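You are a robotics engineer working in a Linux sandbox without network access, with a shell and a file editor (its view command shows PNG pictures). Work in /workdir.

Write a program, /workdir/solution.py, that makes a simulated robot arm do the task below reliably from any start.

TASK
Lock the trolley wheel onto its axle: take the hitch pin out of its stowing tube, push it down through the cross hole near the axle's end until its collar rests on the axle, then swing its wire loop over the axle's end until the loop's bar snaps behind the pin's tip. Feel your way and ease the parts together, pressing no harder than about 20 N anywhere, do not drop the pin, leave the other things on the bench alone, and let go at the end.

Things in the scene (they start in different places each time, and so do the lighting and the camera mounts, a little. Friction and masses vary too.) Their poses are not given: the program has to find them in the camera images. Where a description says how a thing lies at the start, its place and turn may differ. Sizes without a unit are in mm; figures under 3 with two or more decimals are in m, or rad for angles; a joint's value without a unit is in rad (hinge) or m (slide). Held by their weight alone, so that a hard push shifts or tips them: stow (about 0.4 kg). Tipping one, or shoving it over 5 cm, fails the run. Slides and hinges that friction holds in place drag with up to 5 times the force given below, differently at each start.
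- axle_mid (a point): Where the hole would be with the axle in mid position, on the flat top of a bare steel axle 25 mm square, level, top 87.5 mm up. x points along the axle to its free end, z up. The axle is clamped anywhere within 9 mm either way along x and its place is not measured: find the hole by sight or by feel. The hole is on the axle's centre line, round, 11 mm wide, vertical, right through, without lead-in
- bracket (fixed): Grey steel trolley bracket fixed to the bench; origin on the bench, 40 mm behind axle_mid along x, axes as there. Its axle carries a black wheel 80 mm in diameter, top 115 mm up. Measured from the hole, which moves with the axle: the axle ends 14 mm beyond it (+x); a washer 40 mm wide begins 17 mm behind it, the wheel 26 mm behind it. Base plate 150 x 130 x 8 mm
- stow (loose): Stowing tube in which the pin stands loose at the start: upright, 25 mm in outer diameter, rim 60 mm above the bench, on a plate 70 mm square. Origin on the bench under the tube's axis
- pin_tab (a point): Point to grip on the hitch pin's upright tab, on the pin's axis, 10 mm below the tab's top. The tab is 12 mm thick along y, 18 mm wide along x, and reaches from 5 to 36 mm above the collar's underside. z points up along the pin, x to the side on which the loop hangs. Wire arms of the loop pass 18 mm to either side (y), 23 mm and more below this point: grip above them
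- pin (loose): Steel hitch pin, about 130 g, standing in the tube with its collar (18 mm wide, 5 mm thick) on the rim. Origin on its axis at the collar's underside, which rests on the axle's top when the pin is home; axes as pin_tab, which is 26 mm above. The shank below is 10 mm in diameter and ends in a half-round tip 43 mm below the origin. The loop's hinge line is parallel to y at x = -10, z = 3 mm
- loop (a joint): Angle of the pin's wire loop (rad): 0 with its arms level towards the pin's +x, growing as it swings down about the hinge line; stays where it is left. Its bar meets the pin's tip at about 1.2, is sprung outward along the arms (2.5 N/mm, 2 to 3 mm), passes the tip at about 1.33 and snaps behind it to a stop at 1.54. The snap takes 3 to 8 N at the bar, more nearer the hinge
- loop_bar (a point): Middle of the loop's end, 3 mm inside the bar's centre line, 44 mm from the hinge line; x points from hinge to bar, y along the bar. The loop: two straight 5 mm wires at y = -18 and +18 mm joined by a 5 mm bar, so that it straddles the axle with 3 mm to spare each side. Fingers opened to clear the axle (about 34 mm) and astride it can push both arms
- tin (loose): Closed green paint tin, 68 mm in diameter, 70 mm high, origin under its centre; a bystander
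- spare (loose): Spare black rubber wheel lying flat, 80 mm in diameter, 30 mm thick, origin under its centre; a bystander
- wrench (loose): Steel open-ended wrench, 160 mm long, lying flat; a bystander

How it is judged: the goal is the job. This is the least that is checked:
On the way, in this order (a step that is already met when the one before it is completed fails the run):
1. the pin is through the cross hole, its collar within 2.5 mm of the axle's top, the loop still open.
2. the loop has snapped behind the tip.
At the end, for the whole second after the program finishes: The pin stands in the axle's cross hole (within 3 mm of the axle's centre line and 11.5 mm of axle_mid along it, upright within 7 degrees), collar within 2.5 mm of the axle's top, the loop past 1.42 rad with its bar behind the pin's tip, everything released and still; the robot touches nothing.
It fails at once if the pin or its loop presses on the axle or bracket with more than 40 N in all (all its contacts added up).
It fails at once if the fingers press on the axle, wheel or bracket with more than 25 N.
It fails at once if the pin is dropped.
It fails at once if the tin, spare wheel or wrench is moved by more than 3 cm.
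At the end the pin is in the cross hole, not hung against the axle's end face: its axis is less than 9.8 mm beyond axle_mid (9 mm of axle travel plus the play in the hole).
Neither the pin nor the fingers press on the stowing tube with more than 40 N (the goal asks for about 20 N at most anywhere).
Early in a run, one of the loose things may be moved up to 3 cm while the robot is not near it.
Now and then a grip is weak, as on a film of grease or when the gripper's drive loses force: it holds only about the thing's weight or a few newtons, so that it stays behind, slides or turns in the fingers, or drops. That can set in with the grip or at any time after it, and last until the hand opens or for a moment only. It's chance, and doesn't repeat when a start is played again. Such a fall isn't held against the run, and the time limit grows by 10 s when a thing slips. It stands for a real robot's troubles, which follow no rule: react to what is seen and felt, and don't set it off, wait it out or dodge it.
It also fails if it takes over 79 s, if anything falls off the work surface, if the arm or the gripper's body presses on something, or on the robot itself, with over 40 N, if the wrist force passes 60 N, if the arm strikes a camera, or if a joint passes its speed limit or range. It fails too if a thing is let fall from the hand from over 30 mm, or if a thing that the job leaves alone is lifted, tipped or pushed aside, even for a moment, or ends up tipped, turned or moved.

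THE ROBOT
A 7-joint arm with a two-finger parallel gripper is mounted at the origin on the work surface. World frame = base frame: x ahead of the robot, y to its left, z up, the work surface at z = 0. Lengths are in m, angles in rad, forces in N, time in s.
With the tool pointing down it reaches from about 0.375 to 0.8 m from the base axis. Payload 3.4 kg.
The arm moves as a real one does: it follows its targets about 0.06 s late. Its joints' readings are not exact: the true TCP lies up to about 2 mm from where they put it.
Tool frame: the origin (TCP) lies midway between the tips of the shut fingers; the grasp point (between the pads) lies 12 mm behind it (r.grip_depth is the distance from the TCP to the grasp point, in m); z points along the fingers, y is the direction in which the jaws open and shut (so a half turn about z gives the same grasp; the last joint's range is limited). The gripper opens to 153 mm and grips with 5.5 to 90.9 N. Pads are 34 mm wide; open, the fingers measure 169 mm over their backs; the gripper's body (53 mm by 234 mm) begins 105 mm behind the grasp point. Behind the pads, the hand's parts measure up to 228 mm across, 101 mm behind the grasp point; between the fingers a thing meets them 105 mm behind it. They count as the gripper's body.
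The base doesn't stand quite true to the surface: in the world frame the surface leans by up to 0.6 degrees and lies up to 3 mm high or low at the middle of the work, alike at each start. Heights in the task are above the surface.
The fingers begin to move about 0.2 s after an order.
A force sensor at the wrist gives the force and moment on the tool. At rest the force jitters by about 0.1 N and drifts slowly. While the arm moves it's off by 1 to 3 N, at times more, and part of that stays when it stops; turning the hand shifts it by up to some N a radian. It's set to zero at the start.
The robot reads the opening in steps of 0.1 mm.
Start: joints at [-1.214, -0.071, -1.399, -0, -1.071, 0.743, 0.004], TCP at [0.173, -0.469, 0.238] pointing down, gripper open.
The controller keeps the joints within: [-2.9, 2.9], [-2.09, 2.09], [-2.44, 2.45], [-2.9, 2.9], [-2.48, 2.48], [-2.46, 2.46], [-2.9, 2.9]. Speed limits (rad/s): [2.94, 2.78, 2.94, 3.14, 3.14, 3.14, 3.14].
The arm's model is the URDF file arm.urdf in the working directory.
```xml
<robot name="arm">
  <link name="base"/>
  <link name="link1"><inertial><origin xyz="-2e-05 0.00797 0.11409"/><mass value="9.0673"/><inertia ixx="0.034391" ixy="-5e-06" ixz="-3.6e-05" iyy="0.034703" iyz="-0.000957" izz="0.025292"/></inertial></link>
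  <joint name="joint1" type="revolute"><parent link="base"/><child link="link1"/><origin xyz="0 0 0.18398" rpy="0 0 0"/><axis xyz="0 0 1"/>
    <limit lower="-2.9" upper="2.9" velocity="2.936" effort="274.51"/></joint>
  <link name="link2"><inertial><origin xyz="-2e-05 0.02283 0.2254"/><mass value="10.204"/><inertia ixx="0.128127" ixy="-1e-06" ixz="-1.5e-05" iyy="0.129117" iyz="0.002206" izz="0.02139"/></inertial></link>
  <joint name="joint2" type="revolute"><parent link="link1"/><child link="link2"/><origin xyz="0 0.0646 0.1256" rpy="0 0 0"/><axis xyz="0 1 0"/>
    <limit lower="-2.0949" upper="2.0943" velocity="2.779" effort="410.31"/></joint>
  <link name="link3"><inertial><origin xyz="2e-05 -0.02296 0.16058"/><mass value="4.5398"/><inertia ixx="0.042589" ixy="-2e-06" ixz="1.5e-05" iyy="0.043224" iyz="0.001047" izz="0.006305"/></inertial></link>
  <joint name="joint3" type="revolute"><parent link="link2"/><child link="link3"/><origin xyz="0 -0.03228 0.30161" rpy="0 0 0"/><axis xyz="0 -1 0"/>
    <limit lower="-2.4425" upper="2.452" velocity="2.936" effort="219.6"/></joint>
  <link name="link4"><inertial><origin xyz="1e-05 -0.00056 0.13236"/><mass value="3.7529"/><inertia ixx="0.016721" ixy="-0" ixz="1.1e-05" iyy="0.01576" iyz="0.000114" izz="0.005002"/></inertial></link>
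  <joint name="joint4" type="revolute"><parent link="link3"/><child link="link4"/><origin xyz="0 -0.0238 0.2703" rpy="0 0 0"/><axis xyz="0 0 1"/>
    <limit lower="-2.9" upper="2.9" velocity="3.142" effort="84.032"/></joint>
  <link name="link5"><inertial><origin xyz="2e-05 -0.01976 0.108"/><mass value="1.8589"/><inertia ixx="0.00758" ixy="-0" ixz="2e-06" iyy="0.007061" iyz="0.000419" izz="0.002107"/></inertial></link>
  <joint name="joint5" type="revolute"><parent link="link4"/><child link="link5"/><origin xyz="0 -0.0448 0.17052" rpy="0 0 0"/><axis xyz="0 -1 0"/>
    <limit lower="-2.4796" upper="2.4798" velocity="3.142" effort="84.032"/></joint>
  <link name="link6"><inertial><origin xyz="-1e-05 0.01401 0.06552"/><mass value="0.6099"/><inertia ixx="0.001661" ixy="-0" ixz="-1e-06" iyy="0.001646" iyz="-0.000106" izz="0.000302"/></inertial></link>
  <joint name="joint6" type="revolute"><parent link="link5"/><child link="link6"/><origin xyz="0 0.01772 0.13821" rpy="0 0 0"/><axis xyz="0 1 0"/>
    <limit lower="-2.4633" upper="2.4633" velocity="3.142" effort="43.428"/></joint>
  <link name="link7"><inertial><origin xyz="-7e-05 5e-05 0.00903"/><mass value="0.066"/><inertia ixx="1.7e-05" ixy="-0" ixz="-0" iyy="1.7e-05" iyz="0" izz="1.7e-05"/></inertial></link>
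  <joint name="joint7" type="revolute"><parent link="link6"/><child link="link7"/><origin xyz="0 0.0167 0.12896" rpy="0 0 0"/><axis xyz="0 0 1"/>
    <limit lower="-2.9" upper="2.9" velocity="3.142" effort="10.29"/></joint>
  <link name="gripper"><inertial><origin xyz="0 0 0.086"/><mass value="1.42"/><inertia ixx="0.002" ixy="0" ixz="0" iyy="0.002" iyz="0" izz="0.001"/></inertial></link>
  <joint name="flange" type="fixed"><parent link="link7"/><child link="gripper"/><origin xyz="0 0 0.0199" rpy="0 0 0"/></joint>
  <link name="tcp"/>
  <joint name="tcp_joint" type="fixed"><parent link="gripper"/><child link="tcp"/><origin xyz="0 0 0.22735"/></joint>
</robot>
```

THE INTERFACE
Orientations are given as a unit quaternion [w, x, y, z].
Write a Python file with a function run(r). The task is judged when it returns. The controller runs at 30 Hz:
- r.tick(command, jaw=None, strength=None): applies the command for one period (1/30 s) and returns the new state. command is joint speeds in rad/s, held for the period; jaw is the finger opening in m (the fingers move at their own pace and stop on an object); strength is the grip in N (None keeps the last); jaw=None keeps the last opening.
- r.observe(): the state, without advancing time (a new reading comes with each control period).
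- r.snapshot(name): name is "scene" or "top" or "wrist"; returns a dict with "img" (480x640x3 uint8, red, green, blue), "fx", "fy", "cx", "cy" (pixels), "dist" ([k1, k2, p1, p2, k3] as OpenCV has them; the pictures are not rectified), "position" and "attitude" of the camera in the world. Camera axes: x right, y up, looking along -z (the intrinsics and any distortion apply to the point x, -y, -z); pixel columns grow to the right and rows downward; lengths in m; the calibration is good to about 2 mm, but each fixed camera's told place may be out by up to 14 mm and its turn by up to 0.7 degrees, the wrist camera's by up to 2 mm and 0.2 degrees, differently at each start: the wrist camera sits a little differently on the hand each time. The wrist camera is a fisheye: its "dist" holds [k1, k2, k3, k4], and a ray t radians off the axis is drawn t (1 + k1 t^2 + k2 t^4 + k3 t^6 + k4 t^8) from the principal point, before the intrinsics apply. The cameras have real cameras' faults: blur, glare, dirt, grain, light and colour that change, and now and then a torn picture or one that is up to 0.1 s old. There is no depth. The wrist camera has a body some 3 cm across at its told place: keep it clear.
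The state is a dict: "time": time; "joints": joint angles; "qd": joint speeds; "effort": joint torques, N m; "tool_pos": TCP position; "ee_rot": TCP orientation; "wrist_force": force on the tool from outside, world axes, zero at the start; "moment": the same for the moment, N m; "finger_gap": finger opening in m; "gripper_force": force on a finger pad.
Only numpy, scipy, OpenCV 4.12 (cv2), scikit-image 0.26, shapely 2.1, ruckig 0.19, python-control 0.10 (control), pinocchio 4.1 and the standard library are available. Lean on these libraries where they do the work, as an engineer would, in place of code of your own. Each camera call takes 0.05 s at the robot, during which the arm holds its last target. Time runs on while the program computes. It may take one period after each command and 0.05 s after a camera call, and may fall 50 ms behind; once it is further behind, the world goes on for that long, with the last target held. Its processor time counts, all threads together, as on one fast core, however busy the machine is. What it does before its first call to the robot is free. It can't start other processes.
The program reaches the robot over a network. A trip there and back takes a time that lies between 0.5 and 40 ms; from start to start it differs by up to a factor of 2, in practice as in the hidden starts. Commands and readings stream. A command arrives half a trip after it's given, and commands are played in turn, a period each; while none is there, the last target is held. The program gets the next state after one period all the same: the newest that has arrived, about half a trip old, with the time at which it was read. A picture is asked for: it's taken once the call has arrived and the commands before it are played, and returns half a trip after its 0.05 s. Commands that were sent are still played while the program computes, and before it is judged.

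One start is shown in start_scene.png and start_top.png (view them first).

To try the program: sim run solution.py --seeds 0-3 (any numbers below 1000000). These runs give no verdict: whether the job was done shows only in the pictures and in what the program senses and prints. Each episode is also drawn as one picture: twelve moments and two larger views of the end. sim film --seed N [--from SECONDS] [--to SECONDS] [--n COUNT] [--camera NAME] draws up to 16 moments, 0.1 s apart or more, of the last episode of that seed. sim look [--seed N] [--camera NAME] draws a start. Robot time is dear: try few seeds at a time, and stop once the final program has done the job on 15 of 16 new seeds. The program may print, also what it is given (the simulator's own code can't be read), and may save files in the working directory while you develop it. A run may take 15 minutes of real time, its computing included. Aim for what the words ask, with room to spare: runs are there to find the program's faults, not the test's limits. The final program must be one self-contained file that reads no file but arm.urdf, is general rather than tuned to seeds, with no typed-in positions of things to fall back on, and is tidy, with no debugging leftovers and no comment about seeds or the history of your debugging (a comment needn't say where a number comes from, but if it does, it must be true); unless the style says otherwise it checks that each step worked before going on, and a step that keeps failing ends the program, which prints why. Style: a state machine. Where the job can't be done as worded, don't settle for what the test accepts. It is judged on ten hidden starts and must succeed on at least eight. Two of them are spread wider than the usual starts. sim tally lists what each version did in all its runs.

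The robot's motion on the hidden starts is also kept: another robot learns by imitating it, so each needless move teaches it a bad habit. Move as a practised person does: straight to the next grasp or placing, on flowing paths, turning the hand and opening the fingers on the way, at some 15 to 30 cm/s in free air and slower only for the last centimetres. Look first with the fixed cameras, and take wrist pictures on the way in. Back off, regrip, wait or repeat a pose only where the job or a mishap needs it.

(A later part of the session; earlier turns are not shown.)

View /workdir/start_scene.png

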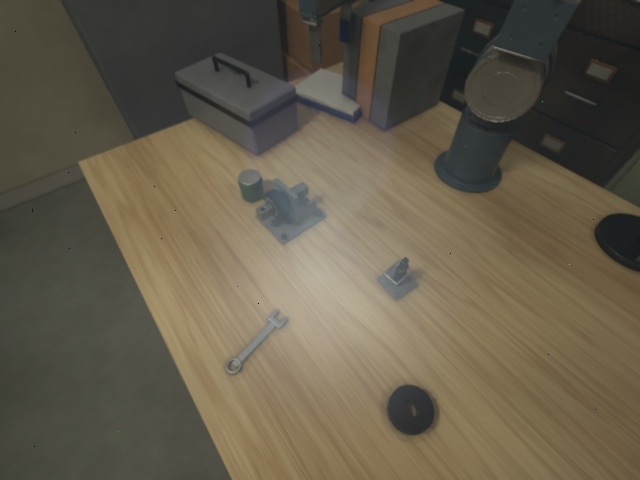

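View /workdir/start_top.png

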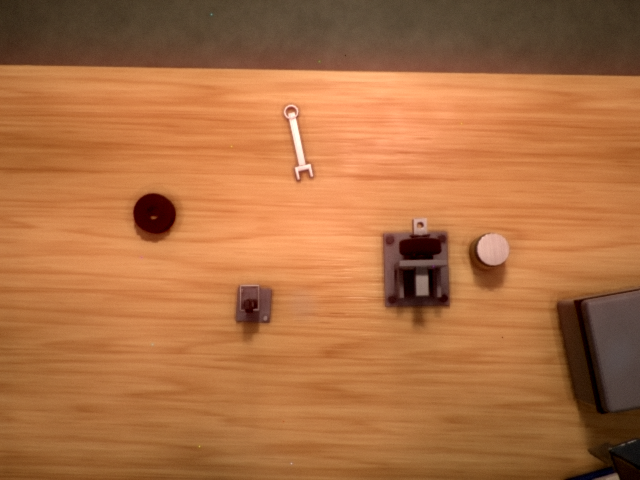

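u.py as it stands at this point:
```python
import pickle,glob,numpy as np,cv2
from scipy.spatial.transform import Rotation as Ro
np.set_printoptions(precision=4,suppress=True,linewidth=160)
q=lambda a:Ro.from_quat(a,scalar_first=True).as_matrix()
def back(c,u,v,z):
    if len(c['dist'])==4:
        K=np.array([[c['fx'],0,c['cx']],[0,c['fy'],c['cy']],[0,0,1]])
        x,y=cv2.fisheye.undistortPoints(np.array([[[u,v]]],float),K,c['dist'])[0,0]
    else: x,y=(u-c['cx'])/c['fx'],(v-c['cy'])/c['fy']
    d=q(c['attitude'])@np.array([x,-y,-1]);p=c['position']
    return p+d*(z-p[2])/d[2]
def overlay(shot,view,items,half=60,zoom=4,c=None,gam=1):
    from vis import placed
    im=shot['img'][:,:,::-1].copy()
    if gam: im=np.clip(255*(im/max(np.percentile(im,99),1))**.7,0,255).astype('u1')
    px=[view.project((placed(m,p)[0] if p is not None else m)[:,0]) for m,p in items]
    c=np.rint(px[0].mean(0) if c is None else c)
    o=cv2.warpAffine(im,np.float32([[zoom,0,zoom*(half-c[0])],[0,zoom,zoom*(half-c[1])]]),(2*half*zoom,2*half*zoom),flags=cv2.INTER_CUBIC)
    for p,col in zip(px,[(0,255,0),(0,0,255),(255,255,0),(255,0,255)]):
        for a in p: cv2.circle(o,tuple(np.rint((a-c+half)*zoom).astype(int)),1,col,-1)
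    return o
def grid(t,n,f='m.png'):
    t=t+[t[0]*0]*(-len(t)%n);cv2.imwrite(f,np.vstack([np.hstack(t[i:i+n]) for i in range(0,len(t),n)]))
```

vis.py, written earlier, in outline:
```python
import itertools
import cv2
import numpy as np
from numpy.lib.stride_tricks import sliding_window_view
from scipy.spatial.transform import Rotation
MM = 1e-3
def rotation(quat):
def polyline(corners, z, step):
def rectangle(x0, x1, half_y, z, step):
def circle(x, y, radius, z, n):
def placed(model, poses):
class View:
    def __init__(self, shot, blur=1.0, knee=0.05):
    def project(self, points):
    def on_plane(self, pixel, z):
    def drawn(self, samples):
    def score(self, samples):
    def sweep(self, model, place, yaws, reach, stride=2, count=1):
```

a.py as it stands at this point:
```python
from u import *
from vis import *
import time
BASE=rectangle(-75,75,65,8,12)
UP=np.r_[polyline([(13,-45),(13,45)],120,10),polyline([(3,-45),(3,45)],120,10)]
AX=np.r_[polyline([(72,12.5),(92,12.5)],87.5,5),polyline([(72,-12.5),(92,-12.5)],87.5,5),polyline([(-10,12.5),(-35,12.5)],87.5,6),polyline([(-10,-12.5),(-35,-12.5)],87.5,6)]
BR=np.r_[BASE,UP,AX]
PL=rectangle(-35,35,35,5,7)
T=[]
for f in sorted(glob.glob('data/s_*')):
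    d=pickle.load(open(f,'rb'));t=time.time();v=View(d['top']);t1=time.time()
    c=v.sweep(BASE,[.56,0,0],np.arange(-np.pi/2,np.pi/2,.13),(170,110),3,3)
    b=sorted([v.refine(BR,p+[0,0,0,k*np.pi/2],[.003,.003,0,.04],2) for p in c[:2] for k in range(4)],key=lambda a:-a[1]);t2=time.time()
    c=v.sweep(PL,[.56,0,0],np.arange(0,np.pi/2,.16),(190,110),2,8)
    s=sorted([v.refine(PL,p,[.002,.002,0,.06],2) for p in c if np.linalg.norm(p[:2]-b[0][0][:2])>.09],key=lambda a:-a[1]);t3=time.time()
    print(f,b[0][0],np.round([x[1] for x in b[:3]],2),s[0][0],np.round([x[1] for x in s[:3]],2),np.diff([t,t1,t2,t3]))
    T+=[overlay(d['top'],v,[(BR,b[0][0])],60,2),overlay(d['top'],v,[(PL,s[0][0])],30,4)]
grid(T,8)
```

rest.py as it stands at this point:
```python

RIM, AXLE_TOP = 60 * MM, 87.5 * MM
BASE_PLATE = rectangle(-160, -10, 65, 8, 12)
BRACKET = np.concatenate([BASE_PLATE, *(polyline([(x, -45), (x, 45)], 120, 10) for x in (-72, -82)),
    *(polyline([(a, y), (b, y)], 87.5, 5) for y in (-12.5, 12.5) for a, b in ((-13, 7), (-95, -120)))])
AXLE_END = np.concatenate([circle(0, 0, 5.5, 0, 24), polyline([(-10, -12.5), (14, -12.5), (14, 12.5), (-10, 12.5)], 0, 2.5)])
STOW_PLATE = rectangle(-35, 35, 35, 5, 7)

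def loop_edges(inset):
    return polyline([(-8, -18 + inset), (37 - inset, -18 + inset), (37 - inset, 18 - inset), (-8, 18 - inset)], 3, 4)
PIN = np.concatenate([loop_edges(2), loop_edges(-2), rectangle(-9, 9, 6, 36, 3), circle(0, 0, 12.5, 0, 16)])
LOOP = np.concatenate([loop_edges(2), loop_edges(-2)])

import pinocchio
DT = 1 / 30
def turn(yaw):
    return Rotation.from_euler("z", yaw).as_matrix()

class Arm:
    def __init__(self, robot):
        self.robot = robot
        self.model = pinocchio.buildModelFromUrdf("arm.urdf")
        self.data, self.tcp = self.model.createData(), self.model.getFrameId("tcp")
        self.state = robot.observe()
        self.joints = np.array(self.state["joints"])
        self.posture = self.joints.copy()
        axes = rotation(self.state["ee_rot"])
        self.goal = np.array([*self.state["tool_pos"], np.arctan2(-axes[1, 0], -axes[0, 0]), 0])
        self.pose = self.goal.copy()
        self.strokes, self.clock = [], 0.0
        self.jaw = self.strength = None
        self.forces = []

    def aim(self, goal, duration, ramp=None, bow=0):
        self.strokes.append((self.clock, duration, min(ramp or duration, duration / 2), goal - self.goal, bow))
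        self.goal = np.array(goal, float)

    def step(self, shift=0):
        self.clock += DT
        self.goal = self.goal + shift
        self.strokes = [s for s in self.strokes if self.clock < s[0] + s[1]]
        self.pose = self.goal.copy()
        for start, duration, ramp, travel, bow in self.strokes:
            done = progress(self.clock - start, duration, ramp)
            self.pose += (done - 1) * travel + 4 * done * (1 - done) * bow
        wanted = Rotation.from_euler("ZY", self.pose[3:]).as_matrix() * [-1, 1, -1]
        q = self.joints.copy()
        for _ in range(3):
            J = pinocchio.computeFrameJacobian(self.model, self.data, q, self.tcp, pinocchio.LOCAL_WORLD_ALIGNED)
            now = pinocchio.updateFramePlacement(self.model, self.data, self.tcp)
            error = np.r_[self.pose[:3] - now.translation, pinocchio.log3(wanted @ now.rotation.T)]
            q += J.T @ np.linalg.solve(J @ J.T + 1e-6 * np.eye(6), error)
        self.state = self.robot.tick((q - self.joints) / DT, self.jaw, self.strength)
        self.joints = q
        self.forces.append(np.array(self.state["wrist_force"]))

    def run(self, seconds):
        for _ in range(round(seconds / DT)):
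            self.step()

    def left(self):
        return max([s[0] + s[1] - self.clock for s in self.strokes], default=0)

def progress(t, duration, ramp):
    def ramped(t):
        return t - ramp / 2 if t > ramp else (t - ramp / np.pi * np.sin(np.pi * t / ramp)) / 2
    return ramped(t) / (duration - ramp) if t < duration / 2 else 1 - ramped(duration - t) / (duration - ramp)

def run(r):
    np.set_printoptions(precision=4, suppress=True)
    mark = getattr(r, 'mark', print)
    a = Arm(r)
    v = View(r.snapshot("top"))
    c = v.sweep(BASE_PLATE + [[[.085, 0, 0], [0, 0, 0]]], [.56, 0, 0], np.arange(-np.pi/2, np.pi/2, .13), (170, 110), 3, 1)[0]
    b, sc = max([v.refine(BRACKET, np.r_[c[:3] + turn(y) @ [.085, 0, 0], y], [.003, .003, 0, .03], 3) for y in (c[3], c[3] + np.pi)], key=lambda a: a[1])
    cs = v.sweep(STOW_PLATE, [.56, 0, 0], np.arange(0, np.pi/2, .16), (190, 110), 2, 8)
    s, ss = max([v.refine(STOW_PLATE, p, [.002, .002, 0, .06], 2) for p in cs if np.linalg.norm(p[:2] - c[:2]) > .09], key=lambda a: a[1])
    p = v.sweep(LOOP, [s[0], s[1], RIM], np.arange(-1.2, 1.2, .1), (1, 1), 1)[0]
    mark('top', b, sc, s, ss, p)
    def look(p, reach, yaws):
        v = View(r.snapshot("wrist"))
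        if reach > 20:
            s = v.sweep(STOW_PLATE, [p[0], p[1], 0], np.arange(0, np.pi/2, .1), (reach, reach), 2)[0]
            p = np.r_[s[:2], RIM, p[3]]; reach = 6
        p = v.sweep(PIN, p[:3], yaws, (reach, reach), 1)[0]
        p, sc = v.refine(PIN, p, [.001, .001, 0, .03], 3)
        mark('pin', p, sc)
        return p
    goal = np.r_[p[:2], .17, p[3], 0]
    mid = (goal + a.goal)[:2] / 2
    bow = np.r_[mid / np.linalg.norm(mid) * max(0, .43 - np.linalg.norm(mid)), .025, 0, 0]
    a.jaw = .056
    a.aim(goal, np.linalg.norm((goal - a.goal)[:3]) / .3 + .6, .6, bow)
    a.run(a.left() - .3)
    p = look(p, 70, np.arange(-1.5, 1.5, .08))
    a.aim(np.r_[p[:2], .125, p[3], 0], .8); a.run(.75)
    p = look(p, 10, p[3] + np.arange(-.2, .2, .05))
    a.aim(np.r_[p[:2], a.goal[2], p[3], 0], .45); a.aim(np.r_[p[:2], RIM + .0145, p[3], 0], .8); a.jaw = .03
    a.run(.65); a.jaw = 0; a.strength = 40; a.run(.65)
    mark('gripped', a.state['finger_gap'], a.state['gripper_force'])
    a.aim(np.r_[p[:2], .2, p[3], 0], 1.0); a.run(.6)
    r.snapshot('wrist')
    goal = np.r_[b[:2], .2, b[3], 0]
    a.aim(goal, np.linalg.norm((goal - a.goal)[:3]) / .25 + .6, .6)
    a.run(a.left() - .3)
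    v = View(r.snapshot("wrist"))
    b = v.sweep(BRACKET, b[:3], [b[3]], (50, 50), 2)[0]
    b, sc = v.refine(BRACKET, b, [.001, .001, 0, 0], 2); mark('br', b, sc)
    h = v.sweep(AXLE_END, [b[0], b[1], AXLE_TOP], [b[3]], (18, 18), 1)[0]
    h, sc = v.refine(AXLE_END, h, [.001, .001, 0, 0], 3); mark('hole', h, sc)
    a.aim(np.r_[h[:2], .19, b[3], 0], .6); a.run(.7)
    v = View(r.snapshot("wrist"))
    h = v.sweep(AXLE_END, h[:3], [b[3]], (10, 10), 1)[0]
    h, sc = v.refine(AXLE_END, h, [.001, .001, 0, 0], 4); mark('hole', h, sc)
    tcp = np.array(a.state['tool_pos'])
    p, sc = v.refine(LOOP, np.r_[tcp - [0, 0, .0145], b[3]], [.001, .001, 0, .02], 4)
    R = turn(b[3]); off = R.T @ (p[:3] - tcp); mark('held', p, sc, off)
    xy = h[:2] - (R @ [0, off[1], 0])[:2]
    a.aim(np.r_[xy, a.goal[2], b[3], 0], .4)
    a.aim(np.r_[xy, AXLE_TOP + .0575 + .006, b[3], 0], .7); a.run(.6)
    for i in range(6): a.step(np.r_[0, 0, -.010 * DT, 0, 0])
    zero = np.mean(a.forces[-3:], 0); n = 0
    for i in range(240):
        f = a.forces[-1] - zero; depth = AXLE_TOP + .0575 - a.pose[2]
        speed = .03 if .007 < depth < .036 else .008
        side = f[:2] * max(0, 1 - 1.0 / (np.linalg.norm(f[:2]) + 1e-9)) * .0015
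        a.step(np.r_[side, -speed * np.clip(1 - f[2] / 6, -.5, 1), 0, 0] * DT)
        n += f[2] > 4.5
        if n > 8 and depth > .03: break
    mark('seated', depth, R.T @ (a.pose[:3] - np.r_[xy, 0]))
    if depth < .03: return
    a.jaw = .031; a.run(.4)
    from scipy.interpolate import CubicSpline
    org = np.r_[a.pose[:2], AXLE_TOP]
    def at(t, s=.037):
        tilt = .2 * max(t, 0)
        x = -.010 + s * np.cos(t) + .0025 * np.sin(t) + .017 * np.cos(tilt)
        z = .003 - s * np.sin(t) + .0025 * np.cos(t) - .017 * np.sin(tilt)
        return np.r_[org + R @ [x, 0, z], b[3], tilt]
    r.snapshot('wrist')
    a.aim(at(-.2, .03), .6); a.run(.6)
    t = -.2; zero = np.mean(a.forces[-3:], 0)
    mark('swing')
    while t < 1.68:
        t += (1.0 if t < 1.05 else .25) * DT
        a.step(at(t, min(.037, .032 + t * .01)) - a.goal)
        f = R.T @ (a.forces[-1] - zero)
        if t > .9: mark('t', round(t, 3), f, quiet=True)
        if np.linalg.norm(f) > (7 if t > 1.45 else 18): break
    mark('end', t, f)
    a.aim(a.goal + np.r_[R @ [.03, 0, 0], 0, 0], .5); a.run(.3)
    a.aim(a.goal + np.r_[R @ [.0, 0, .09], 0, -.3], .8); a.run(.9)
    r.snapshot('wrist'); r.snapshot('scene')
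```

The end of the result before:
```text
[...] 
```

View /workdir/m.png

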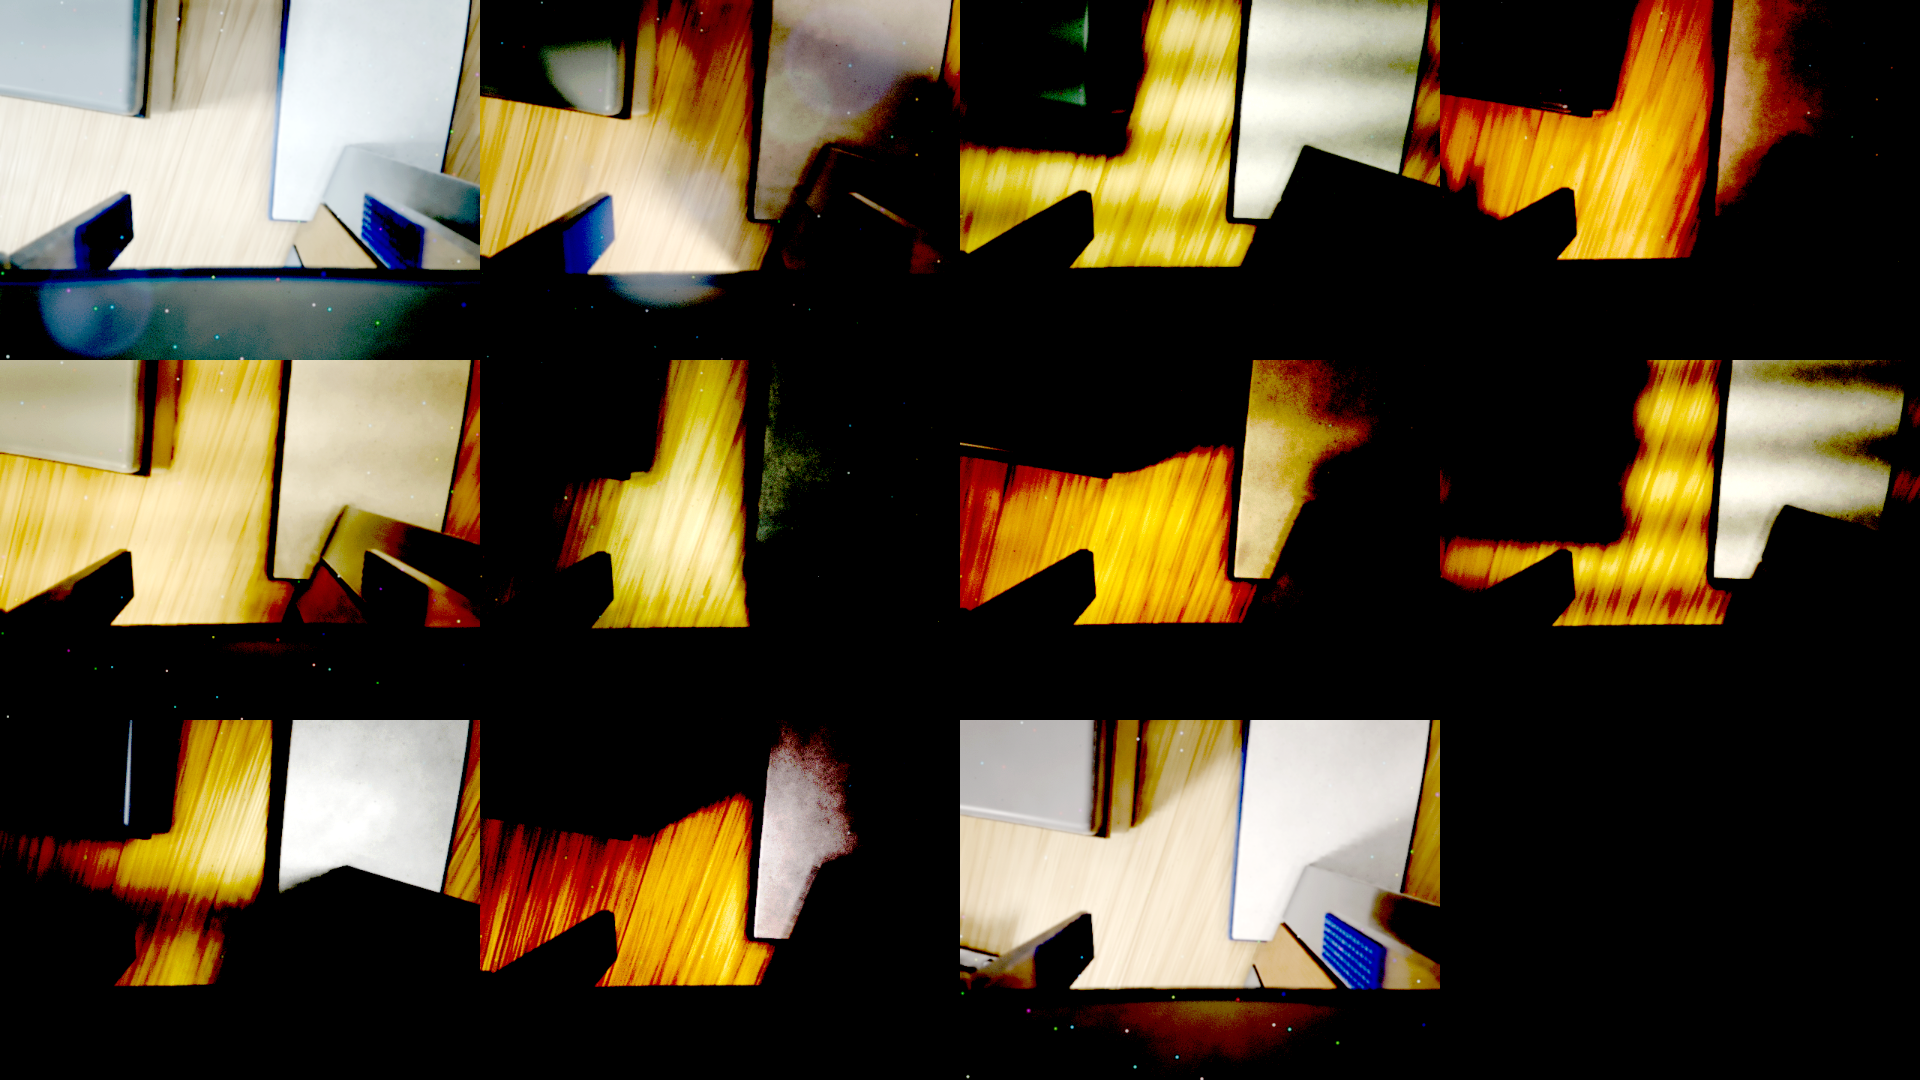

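```bash
cd /workdir; python - <<'E'
s=open('rest.py').read()
s=s[:s.index("    def look(p, reach")]+'''
    def go(g):
        mid = (g + a.goal)[:2] / 2
        bow = np.r_[mid / np.linalg.norm(mid) * max(0, .43 - np.linalg.norm(mid)), 0, 0, 0]
        a.aim(g, np.linalg.norm((g - a.goal)[:3]) / .4 + .55, .5, bow); a.run(a.left() + .15); r.snapshot('wrist')
    r.snapshot('scene'); a.jaw = .07
    R = turn(p[3])
    go(np.r_[p[:2] - (R @ [.05, 0, 0])[:2], .21, p[3], 0])
    go(np.r_[p[:2], .14, p[3], 0]); r.snapshot('scene'); r.snapshot('top')
    a.aim(a.goal + [0, 0, .06, 0, 0], .5); a.run(.3); a.jaw = .012
    R = turn(b[3])
    go(np.r_[b[:2] - (R @ [.05, 0, 0])[:2], .21, b[3], 0])
    go(np.r_[b[:2], .19, b[3], 0]); r.snapshot('scene')
'''
open('dbg.py','w').write(open('vis.py').read()+s+open('dbg_tail.py').read().replace('data/r_','data/d_'))
E
sim run dbg.py --seeds 1,5,12,18,19,20,21,22 | grep -e seed -e key -e top; python -c "
from u import *
T=[]
for f in sorted(glob.glob('data/d_*')):
    S,L,M=pickle.load(open(f,'rb'))
    for s in S:
        if s['name']=='wrist':
            im=s['img'][40:330,130:530];o=np.clip(255*np.log1p(im[:,:,::-1].astype('f4'))/np.log1p(np.percentile(im,99.5)),0,255).astype('u1');T.append(o)
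grid(T[:16],4);grid(T[16:],4,'m2.png')"
```

View /workdir/m.png

View /workdir/m2.png

```text
seed 1: ran (8.02 s, 0.07 s of it while the program computed)
    0.00 top [ 0.5559 -0.0446  0.      0.4417] 0.6981446743011475 [0.6237 0.1982 0.     1.12  ] 0.6349791288375854 [ 0.6199  0.2021  0.06   -0.7   ]
    key 463473
seed 5: ran (7.66 s)
    0.00 top [ 0.4963 -0.2266  0.     -0.2333] 0.6732932329177856 [0.5993 0.0447 0.     0.89  ] 0.620051383972168 [ 0.5955  0.0486  0.06   -0.9   ]
    key 477516
seed 12: ran (8.44 s, 0.05 s of it while the program computed)
    0.00 top [ 0.6065 -0.2344  0.     -0.3308] 0.6975622773170471 [0.4313 0.2543 0.     1.47  ] 0.6110604405403137 [ 0.4313  0.2543  0.06   -0.6   ]
    key 482960
seed 18: ran (7.29 s)
    0.00 top [ 0.6358 -0.0597  0.     -0.4233] 0.5808268785476685 [0.5275 0.1356 0.     0.35  ] 0.5937546491622925 [0.5236 0.1355 0.06   0.6   ]
    key 490490
seed 19: ran (7.79 s)
    0.00 top [ 0.4692 -0.0502  0.     -0.4308] 0.7057115435600281 [0.5576 0.1976 0.     1.28  ] 0.6616255044937134 [ 0.5537  0.1995  0.06   -0.5   ]
    key 505173
seed 20: ran (7.99 s)
    0.00 top [ 0.6132 -0.2633  0.      0.0267] 0.6808121800422668 [0.5228 0.1733 0.     0.74  ] 0.6538684964179993 [0.5208 0.1695 0.06   0.5   ]
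    key 500304
seed 21: ran (7.02 s)
    0.00 top [ 0.6505  0.1446  0.     -0.4158] 0.6427375078201294 [ 0.4696 -0.0213  0.      1.06  ] 0.6286648511886597 [ 0.4715 -0.0232  0.06    0.1   ]
    key 499219
seed 22: ran (7.42 s)
    0.00 top [ 0.4549 -0.05    0.      0.1567] 0.6856932044029236 [0.5219 0.1339 0.     0.26  ] 0.458686888217926 [0.52   0.1339 0.06   0.3   ]
    key 466664
seed 1 drawn, picture: /workdir/pics/film_37_1.png
seed 5 drawn, picture: /workdir/pics/film_37_5.png
seed 12 drawn, picture: /workdir/pics/film_37_12.png
seed 18 drawn, picture: /workdir/pics/film_37_18.png
seed 19 drawn, picture: /workdir/pics/film_37_19.png
seed 20 drawn, picture: /workdir/pics/film_37_20.png
seed 21 drawn, picture: /workdir/pics/film_37_21.png
seed 22 drawn, picture: /workdir/pics/film_37_22.png
```

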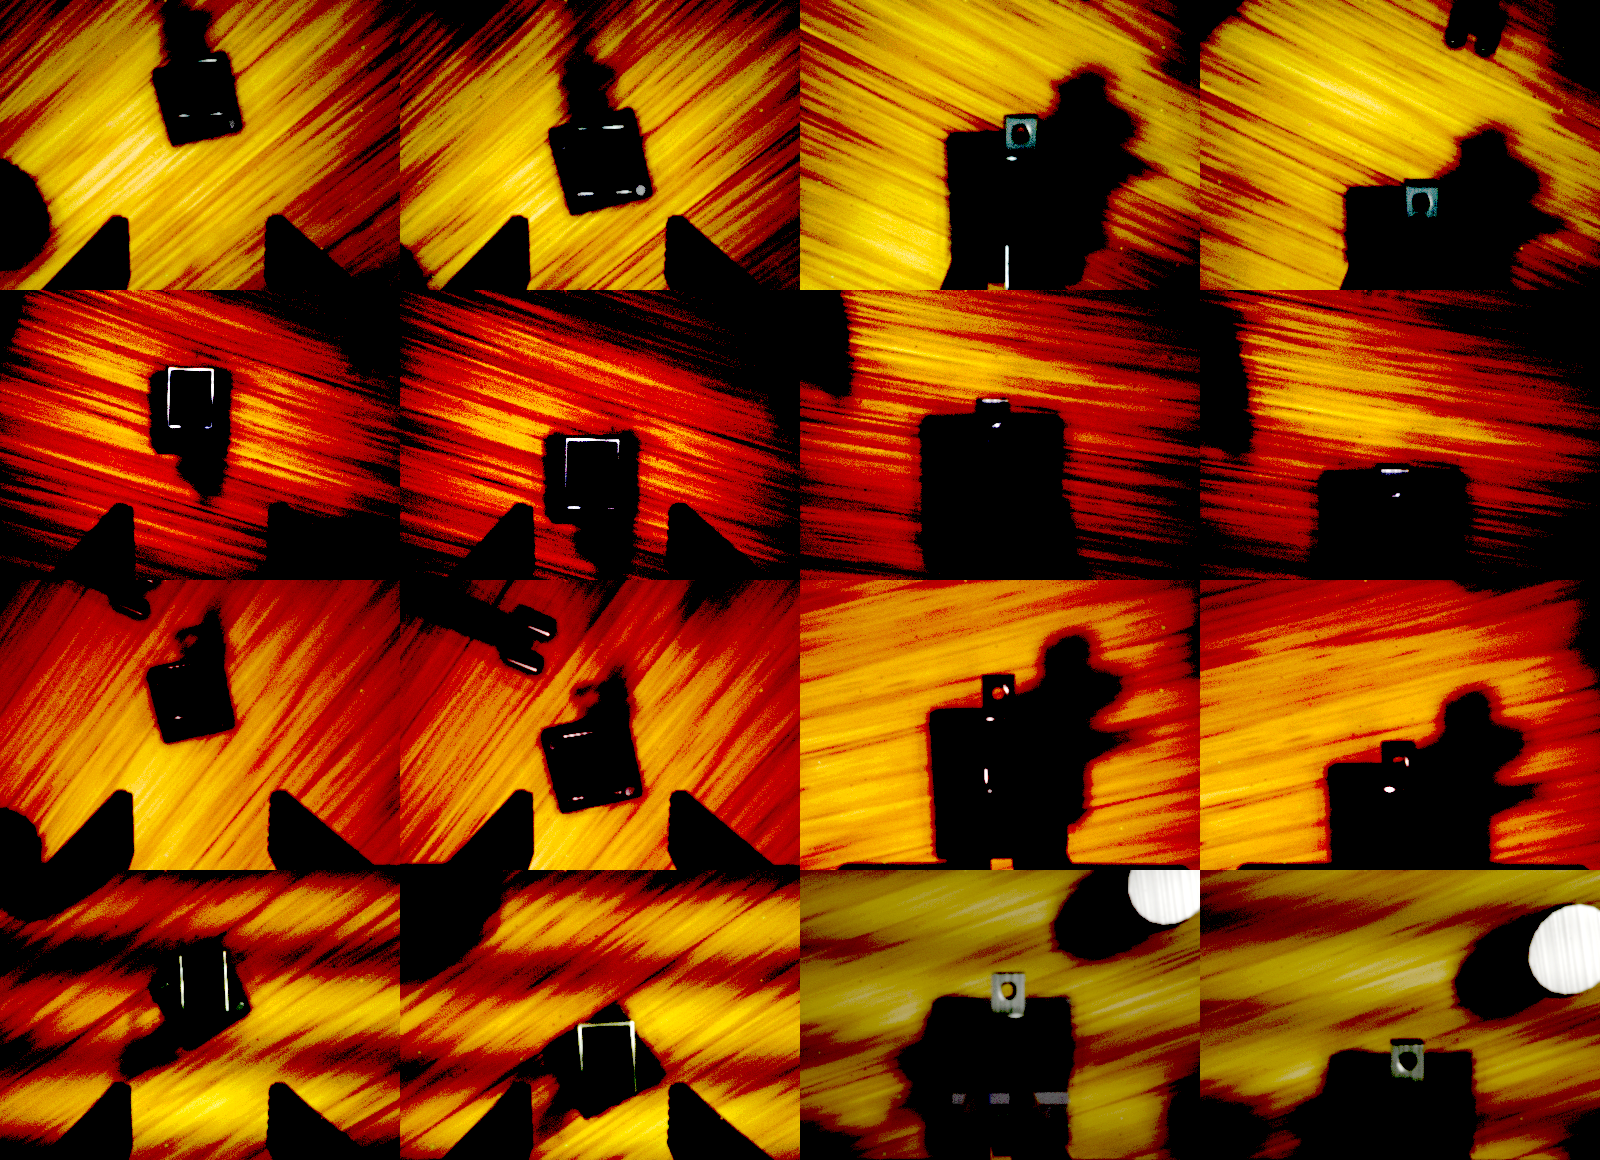

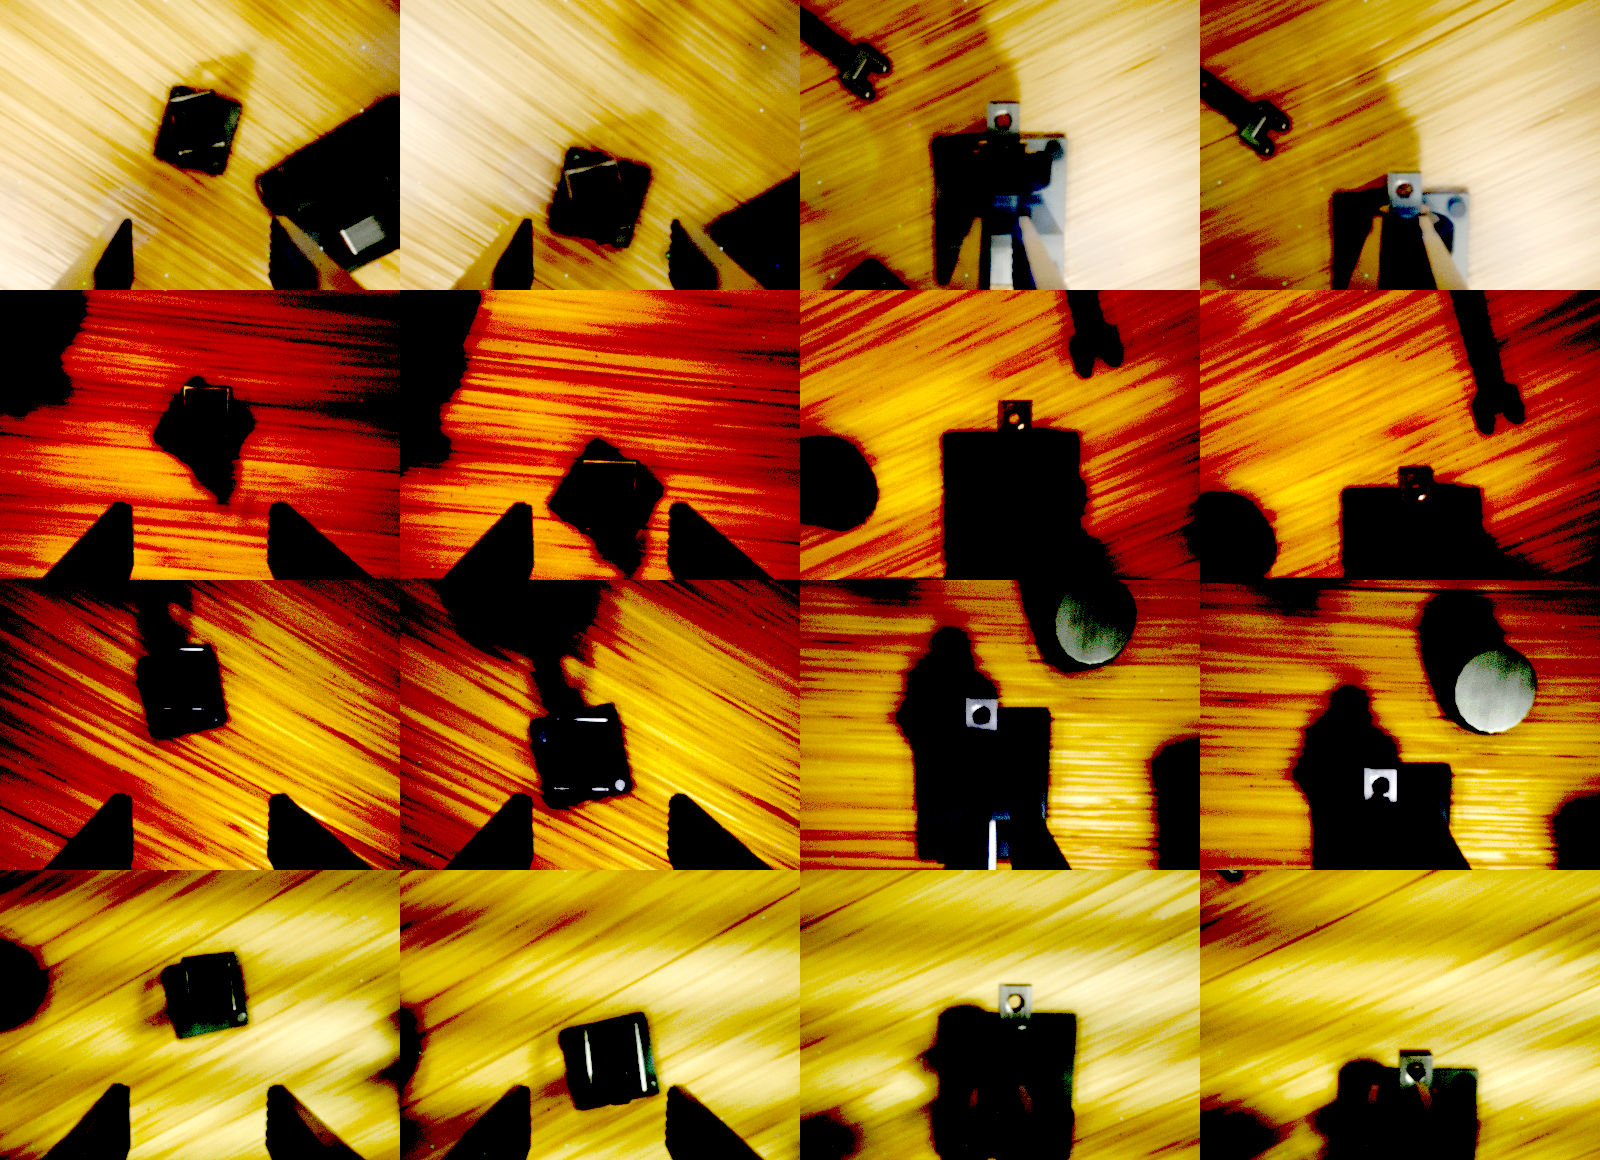

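```bash
cd /workdir; sed -n '1,/^LOOP/p' rest.py > models.txt; cat > a.py <<'E'
from u import *
from vis import *
exec(open('models.txt').read())
T=[]
def turn(yaw): return Rotation.from_euler("z", yaw).as_matrix()
def turned(m,yaw,dz=0): return placed(m,[0,0,dz,yaw])[0]
for f in sorted(glob.glob('data/d_*')):
    S,L,M=pickle.load(open(f,'rb'));_,b0,_,s0,_,p0=M[0][2];W=[s for s in S if s['name']=='wrist']
    out=f[7:13]
    for w in W[:2]:
        v=View(w)
        s=v.sweep(STOW_PLATE,s0[:3],s0[3]+np.arange(-.3,.31,.1),(70,70),2)[0];s,ss=v.refine(STOW_PLATE,s,[.001,.001,0,.02],3)
        p=v.sweep(PIN,[s[0],s[1],RIM],np.arange(-1.6,1.6,.06),(2,2),1)[0];p,ps=v.refine(PIN,p,[.001,.001,0,.02],3)
        print(out,'stow',((s-s0)*[1e3,1e3,0,1]).round(2),round(ss,2),'pin',((p-s)[:2]*1e3).round(1),round(p[3]-p0[3],2),round(ps,2))
        T.append(overlay(w,v,[(STOW_PLATE,s),(PIN,p)],60,4))
    for w in W[2:]:
        v=View(w)
        b=v.sweep(BRACKET,b0[:3],[b0[3]],(40,40),2)[0];b,bs=v.refine(BRACKET,b,[.001,.001,0,0],3)
        h=v.sweep(AXLE_END,[b0[0],b0[1],AXLE_TOP],[b0[3]],(40,40),1)[0];h,hs=v.refine(AXLE_END,h,[.001,.001,0,0],3)
        print(out,'   br',((b-b0)*1e3)[:2].round(1),round(bs,2),'hole',(turn(-b0[3])@(h-b)[:3]*1e3)[:2].round(1),((h-b0)*1e3)[:2].round(1),round(hs,2))
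        T.append(overlay(w,v,[(AXLE_END,h),(BRACKET,b)],120,2))
grid(T[:16],4);grid(T[16:],4,'m2.png')
E
python a.py
```

View /workdir/m.png

```text
463473 stow [ 10.78 -15.23   0.    -0.01] 0.68 pin [ 4.  -6.3] 1.84 0.14
463473 stow [ 10.   -15.12   0.     0.  ] 0.66 pin [-8.4 -4.5] 1.88 0.26
463473    br [ 12.5 -16.1] 0.26 hole [-4.4  0.4] [  8.4 -17.6] 0.58
463473    br [ 11.8 -11.6] 0.13 hole [-3.7 -4. ] [ 10.2 -16.8] 0.55
466664 stow [  4.25 -70.97   0.    -0.08] 0.4 pin [-1.5 -0.6] 1.27 0.36
466664 stow [-5.66  5.81  0.   -0.02] 0.36 pin [-1.9  3. ] -1.78 0.13
466664    br [11.5  7.4] 0.13 hole [-4.2 -3.4] [7.9 3.3] 0.27
466664    br [13.3  8.6] 0.09 hole [-7.1 -4.1] [6.9 3.4] 0.22
477516 stow [ 1.25 -1.25  0.   -0.02] 0.65 pin [-12.4   4.1] 1.8 0.29
477516 stow [ 2.29 -1.05  0.   -0.01] 0.71 pin [-7.1 -3.9] 1.76 0.3
477516    br [ 6.5 -5.6] 0.21 hole [5.9 2.2] [12.7 -4.8] 0.7
477516    br [26.8 -8.6] 0.15 hole [-13.2   0.2] [14.  -5.4] 0.3
482960 stow [-4.06 69.13  0.    0.17] 0.33 pin [-3.8 -4.1] 1.97 0.22
482960 stow [-1.13 -7.93  0.    0.11] 0.43 pin [-2.9 -0. ] 0.06 0.39
482960    br [  4.6 -11.3] 0.31 hole [-0.1  0.2] [  4.6 -11. ] 0.73
482960    br [  8.  -12.2] 0.21 hole [-2.5 -0.5] [  5.5 -11.8] 0.62
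490490 stow [-5.16 -6.41  0.   -0.02] 0.72 pin [ 2.  -4.6] -0.59 0.17
490490 stow [-5.98 -6.39  0.   -0.  ] 0.67 pin [-0.8 -1.4] 0.19 0.19
490490    br [-0.6 -7.3] 0.32 hole [ 6.  -0.3] [  4.8 -10.1] 0.57
490490    br [-2.5 -6.8] 0.26 hole [7.  0.1] [ 3.9 -9.7] 0.71
499219 stow [-11.79  -7.07   0.    -0.05] 0.35 pin [-7.1  0.6] 1.2 0.2
499219 stow [ -8.44 -11.84   0.    -0.01] 0.46 pin [-3.6  1.6] 1.02 0.22
499219    br [ -8.5 -14.2] 0.27 hole [3.7 0.9] [ -4.8 -14.9] 0.72
499219    br [-11.2 -14.2] 0.16 hole [9.5 1.9] [ -1.8 -16.3] 0.3
500304 stow [-1.72 12.33  0.   -0.01] 0.4 pin [-8.  -8.7] -1.35 0.24
500304 stow [-1.22  7.37  0.   -0.02] 0.48 pin [-0.6  2.1] -1.33 0.3
500304    br [ 7.3 12.6] 0.36 hole [-12.5  -0.6] [-5.1 11.6] 0.7
500304    br [ 8.4 12.4] 0.2 hole [-12.3  -0.9] [-3.9 11.1] 0.74
505173 stow [-8.49 -9.72  0.    0.02] 0.64 pin [-3.  -1.5] 0.12 0.17
505173 stow [-9.76 -9.22  0.    0.  ] 0.76 pin [ 1.2 -3.2] 0.14 0.41
505173    br [-11.1 -11.1] 0.23 hole [ 5.7 -0.2] [ -6.  -13.6] 0.6
505173    br [  3.3 -18.2] 0.21 hole [-8.7 -0.4] [ -4.7 -15. ] 0.6
```

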